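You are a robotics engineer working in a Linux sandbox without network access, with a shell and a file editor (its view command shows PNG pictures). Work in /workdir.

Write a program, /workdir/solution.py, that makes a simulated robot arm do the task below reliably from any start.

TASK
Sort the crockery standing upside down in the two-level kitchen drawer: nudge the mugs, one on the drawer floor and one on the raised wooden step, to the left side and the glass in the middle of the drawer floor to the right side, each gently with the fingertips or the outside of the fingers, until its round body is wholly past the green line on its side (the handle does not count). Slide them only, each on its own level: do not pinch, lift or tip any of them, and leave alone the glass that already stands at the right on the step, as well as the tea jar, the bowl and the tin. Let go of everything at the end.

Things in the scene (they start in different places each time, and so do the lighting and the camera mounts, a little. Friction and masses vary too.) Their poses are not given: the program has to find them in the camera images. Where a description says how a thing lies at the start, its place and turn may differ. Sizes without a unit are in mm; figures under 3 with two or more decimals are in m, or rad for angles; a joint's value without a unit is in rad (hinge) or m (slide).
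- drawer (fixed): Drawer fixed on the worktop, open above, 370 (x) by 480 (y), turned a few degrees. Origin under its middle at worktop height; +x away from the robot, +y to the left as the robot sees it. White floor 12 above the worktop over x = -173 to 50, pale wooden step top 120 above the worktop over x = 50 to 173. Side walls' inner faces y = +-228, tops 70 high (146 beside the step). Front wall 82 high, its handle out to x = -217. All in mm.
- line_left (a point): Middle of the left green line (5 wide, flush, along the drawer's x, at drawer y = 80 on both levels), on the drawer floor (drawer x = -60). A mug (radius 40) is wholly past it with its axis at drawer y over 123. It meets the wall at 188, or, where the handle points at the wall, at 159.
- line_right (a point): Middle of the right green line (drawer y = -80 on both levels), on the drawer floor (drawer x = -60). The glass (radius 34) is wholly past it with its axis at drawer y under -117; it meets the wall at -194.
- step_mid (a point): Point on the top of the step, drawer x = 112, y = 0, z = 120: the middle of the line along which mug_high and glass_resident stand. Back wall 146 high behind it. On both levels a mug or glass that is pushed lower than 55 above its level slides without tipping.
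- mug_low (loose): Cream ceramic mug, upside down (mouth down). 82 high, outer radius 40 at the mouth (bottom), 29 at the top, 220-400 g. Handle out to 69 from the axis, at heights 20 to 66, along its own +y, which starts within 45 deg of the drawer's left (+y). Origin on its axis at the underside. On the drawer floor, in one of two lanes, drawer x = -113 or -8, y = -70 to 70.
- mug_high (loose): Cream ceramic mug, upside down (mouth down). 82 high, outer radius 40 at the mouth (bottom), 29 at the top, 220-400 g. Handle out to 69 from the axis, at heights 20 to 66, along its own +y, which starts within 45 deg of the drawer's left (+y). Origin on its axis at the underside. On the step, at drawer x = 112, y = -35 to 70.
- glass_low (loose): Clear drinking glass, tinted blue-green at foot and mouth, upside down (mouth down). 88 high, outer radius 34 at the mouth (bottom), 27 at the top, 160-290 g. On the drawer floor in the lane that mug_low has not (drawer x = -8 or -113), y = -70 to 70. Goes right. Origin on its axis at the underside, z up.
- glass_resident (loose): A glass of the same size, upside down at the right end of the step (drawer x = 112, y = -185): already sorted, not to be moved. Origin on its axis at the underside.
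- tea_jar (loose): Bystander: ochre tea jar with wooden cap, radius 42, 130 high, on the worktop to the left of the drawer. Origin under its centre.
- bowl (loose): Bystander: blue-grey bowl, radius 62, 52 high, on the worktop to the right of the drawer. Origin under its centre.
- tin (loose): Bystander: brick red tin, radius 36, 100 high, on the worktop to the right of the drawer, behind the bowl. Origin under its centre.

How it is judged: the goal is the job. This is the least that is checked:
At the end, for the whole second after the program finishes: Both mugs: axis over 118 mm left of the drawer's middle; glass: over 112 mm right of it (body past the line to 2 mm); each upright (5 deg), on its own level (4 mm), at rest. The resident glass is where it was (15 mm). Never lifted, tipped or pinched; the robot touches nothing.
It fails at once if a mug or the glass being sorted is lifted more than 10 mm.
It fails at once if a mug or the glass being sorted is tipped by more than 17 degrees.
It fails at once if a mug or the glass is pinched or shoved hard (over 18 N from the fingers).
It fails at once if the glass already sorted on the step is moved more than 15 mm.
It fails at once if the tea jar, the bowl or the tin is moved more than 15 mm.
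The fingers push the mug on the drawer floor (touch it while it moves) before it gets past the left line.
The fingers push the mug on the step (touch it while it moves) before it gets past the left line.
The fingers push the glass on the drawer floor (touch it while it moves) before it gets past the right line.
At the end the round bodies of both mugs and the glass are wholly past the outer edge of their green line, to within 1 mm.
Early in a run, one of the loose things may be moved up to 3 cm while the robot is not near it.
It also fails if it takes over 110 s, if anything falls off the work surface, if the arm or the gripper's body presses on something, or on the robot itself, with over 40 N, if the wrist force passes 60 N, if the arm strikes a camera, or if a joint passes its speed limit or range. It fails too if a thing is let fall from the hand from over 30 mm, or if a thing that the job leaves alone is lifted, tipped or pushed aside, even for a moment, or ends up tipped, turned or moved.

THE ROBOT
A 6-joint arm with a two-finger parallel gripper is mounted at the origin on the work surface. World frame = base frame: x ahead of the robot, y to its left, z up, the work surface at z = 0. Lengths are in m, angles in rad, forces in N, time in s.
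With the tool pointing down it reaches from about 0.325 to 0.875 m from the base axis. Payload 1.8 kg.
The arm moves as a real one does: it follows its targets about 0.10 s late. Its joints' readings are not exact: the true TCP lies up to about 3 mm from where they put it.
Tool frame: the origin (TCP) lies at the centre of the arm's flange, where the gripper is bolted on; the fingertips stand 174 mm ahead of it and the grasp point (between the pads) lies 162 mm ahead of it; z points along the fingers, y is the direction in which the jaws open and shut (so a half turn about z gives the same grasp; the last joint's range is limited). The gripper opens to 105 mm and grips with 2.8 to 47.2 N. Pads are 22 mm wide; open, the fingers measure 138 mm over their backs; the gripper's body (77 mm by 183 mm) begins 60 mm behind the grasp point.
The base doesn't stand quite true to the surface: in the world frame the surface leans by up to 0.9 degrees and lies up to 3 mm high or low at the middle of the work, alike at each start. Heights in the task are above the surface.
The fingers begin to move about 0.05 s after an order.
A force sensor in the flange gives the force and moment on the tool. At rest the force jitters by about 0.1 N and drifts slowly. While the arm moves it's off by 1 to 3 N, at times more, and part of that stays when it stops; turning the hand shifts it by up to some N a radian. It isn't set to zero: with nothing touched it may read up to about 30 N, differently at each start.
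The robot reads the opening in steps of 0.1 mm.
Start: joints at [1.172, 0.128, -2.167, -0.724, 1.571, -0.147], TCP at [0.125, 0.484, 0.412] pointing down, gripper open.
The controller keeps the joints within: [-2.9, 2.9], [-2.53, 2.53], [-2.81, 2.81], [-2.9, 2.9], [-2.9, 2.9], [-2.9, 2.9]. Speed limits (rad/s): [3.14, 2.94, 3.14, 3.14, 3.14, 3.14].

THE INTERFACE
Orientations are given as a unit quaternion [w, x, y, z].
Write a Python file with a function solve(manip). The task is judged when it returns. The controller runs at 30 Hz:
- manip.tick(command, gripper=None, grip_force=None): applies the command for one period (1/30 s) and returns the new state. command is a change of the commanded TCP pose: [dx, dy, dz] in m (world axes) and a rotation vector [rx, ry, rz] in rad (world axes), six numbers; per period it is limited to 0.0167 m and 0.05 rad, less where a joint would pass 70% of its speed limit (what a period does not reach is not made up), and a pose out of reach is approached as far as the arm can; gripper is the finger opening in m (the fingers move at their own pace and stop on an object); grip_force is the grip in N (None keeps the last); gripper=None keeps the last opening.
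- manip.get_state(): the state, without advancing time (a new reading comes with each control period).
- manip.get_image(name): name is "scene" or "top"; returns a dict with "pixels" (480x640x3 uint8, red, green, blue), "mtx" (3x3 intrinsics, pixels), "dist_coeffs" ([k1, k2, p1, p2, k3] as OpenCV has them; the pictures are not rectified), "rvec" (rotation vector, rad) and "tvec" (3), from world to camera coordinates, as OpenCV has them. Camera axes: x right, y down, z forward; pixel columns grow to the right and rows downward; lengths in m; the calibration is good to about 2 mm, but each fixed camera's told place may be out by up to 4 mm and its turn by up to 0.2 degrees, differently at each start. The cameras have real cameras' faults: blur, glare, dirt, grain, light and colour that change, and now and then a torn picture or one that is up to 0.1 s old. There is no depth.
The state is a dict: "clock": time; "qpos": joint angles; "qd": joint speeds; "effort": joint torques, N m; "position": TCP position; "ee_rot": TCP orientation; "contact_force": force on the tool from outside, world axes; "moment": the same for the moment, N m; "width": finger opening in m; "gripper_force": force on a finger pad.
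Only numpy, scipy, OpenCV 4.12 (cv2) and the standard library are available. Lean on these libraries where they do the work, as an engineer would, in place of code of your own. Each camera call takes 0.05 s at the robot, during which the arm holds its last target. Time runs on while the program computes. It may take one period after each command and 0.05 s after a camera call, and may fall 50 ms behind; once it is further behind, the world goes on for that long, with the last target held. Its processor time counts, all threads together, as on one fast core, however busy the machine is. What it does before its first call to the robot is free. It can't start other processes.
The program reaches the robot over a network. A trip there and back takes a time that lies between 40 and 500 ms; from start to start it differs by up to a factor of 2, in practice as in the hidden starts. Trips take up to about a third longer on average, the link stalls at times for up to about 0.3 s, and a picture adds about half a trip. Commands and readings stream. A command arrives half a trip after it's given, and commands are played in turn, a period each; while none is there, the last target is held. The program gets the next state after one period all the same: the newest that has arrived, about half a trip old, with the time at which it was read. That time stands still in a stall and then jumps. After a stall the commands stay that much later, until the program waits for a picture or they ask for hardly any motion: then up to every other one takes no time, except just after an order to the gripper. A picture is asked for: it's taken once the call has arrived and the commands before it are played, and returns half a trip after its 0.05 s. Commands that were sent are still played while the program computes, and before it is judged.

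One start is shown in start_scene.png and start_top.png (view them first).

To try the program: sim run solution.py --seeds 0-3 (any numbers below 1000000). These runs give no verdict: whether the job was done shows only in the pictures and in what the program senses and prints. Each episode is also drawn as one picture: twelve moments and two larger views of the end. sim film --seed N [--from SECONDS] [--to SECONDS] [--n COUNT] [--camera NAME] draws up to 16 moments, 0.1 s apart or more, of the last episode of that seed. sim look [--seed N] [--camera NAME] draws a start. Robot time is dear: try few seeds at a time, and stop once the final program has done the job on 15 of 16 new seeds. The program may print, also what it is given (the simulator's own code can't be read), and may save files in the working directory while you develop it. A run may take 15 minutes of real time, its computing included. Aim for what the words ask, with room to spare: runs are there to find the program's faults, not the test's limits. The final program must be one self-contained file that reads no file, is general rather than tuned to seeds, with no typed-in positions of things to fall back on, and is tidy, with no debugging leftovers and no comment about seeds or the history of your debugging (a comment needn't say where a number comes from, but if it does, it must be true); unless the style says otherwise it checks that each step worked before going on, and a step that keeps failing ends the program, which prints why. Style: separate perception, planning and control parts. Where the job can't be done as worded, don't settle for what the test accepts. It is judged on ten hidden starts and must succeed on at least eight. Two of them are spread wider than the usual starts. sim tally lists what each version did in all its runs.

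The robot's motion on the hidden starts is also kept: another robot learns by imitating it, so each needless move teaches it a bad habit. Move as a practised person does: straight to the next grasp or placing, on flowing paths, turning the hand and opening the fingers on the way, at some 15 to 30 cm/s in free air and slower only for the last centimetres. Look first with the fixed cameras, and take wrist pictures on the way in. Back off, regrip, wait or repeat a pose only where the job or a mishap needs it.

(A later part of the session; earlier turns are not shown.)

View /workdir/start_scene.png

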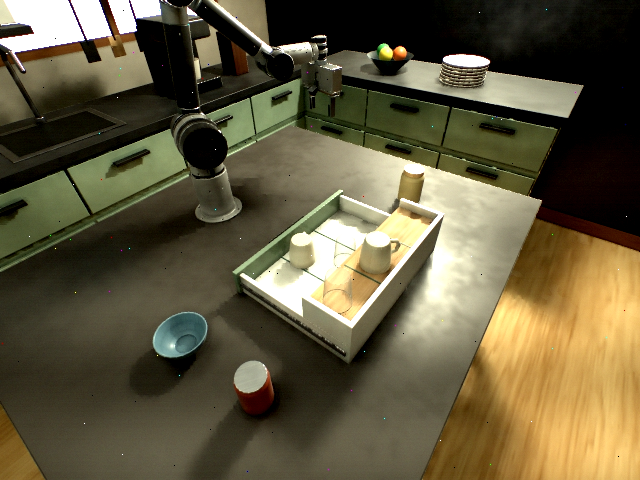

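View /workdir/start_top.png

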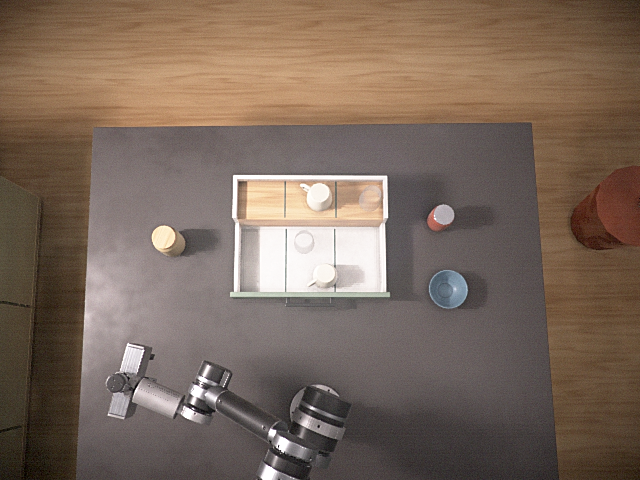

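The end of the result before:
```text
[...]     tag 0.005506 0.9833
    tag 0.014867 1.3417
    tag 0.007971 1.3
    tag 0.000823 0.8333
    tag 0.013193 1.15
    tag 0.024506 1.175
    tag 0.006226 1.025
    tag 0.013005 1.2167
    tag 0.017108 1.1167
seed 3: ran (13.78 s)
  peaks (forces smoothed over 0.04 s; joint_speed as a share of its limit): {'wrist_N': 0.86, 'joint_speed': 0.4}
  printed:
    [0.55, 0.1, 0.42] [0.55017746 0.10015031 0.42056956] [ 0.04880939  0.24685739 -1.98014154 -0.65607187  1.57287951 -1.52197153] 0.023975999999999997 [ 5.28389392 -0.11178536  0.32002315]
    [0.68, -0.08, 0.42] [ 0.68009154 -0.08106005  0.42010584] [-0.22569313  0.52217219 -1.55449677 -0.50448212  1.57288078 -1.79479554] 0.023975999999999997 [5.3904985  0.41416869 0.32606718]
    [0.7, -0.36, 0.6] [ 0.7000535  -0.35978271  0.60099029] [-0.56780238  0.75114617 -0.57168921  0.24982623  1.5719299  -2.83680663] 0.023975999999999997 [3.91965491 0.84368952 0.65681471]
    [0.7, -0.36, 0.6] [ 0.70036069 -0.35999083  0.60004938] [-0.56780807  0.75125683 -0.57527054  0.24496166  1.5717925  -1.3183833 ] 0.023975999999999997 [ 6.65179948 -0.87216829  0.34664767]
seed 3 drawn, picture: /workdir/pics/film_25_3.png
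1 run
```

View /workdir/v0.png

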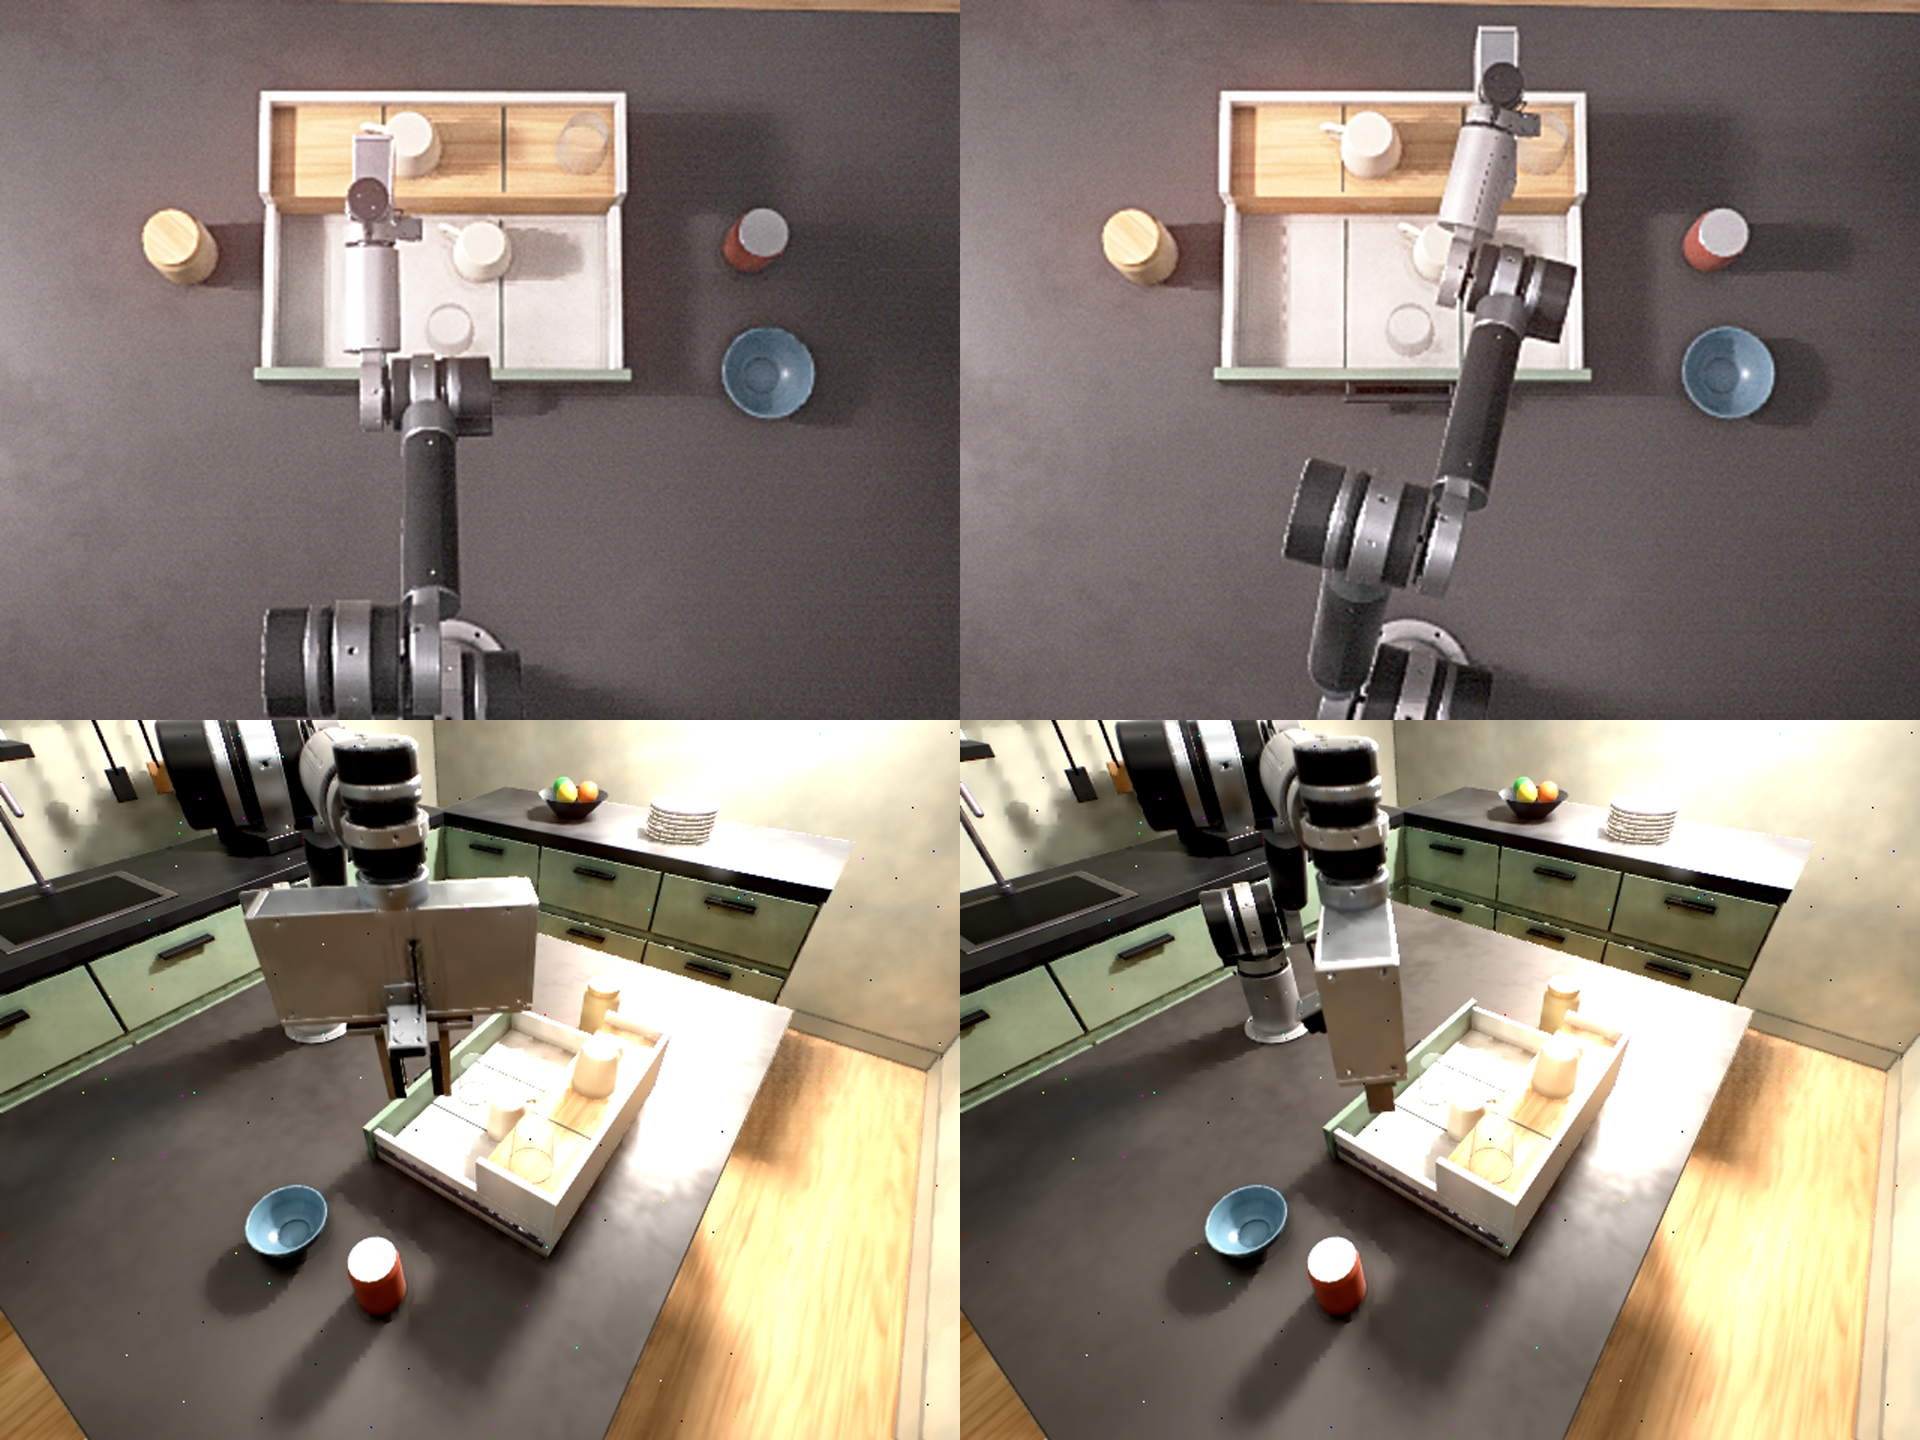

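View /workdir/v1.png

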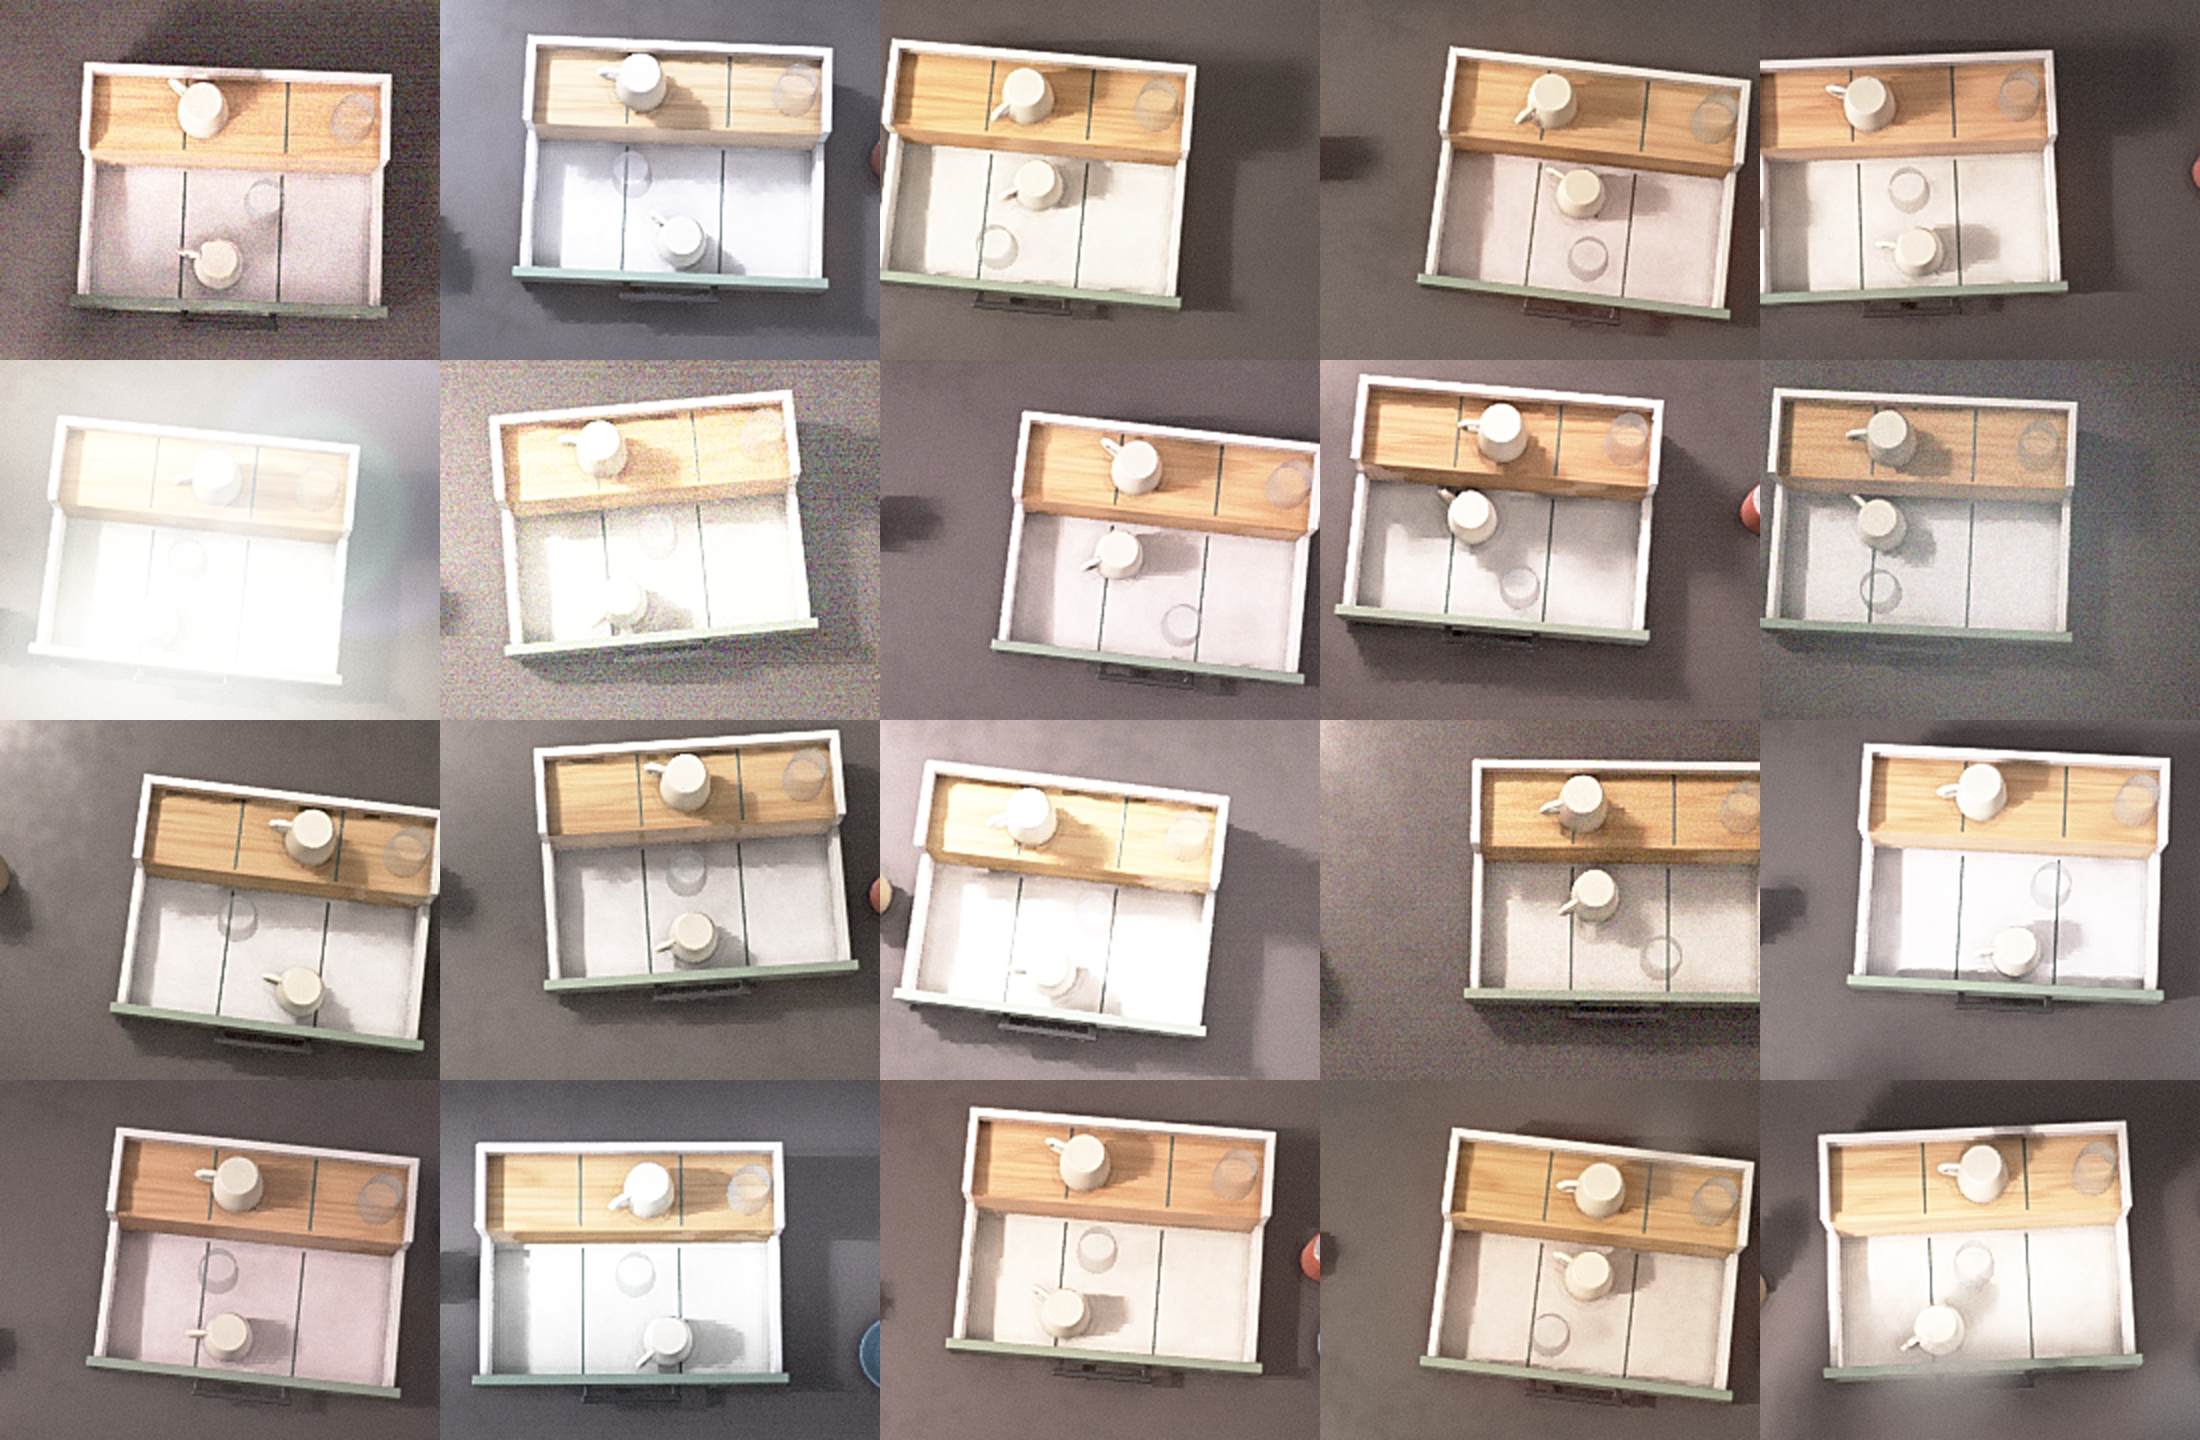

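```bash
cd /workdir; python3 - <<'E'
import pickle,cv2,numpy as np,glob,os,itertools
from scipy.spatial.transform import Rotation as Ro
log,out=pickle.load(open('mv.pkl','rb'))
ims=[]
for k,c,box in [(2,1,(150,90,370,270)),(3,1,(170,100,390,280)),(1,1,(300,60,520,240)),(0,1,(250,20,470,200))]:
    im=out[k][c]; s=out[k][2]; R=Ro.from_quat(np.roll(s['ee_rot'],-1))
    a=cv2.resize(im['pixels'][box[1]:box[3],box[0]:box[2]],None,fx=4,fy=4,interpolation=cv2.INTER_CUBIC)
    a=(255*(a/255.)**.6).astype(np.uint8)
    for lo,hi in [((-.011,.012,.102),(.011,.0285,.174)),((-.011,-.0285,.102),(.011,-.012,.174)),((-.0545,-.0915,.01),(.0225,.0915,.102))]:
        P=np.array(list(itertools.product(*zip(lo,hi))))
        uv=cv2.projectPoints(R.apply(P)+s['position'],im['rvec'],im['tvec'],im['mtx'],im['dist_coeffs'])[0][:,0]
        uv=((uv-box[:2]+.5)*4).astype(int)
        for i in range(8):
            for b in (1,2,4):
                if not i&b: cv2.line(a,tuple(map(int,uv[i])),tuple(map(int,uv[i|b])),(255,0,0),1)
    ims.append(a)
cv2.imwrite('v0.png',np.vstack([np.hstack(ims[:2]),np.hstack(ims[2:])])[...,::-1])
fs=sorted(glob.glob('data/*.pkl'),key=os.path.getmtime)[4:]
rows=[]
for i in (5,6,12):
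    d=pickle.load(open(fs[i],'rb'));print(fs[i])
    g=lambda a:cv2.resize((255-np.log1p(255.-a)*46).clip(0,255).astype(np.uint8),(660,540),interpolation=cv2.INTER_CUBIC)
    rows.append(np.hstack([g(d['top'][0]['pixels'][145:325,205:425]),g(d['top'][1]['pixels'][145:325,205:425]),g(d['scene'][0]['pixels'][170:375,215:465])]))
cv2.imwrite('v1.png',np.vstack(rows)[...,::-1])
E
```

View /workdir/v0.png

View /workdir/v1.png

View /workdir/pics/film_25_3.png

```text
data/0.011886.pkl
data/0.006188.pkl
data/0.000823.pkl
```

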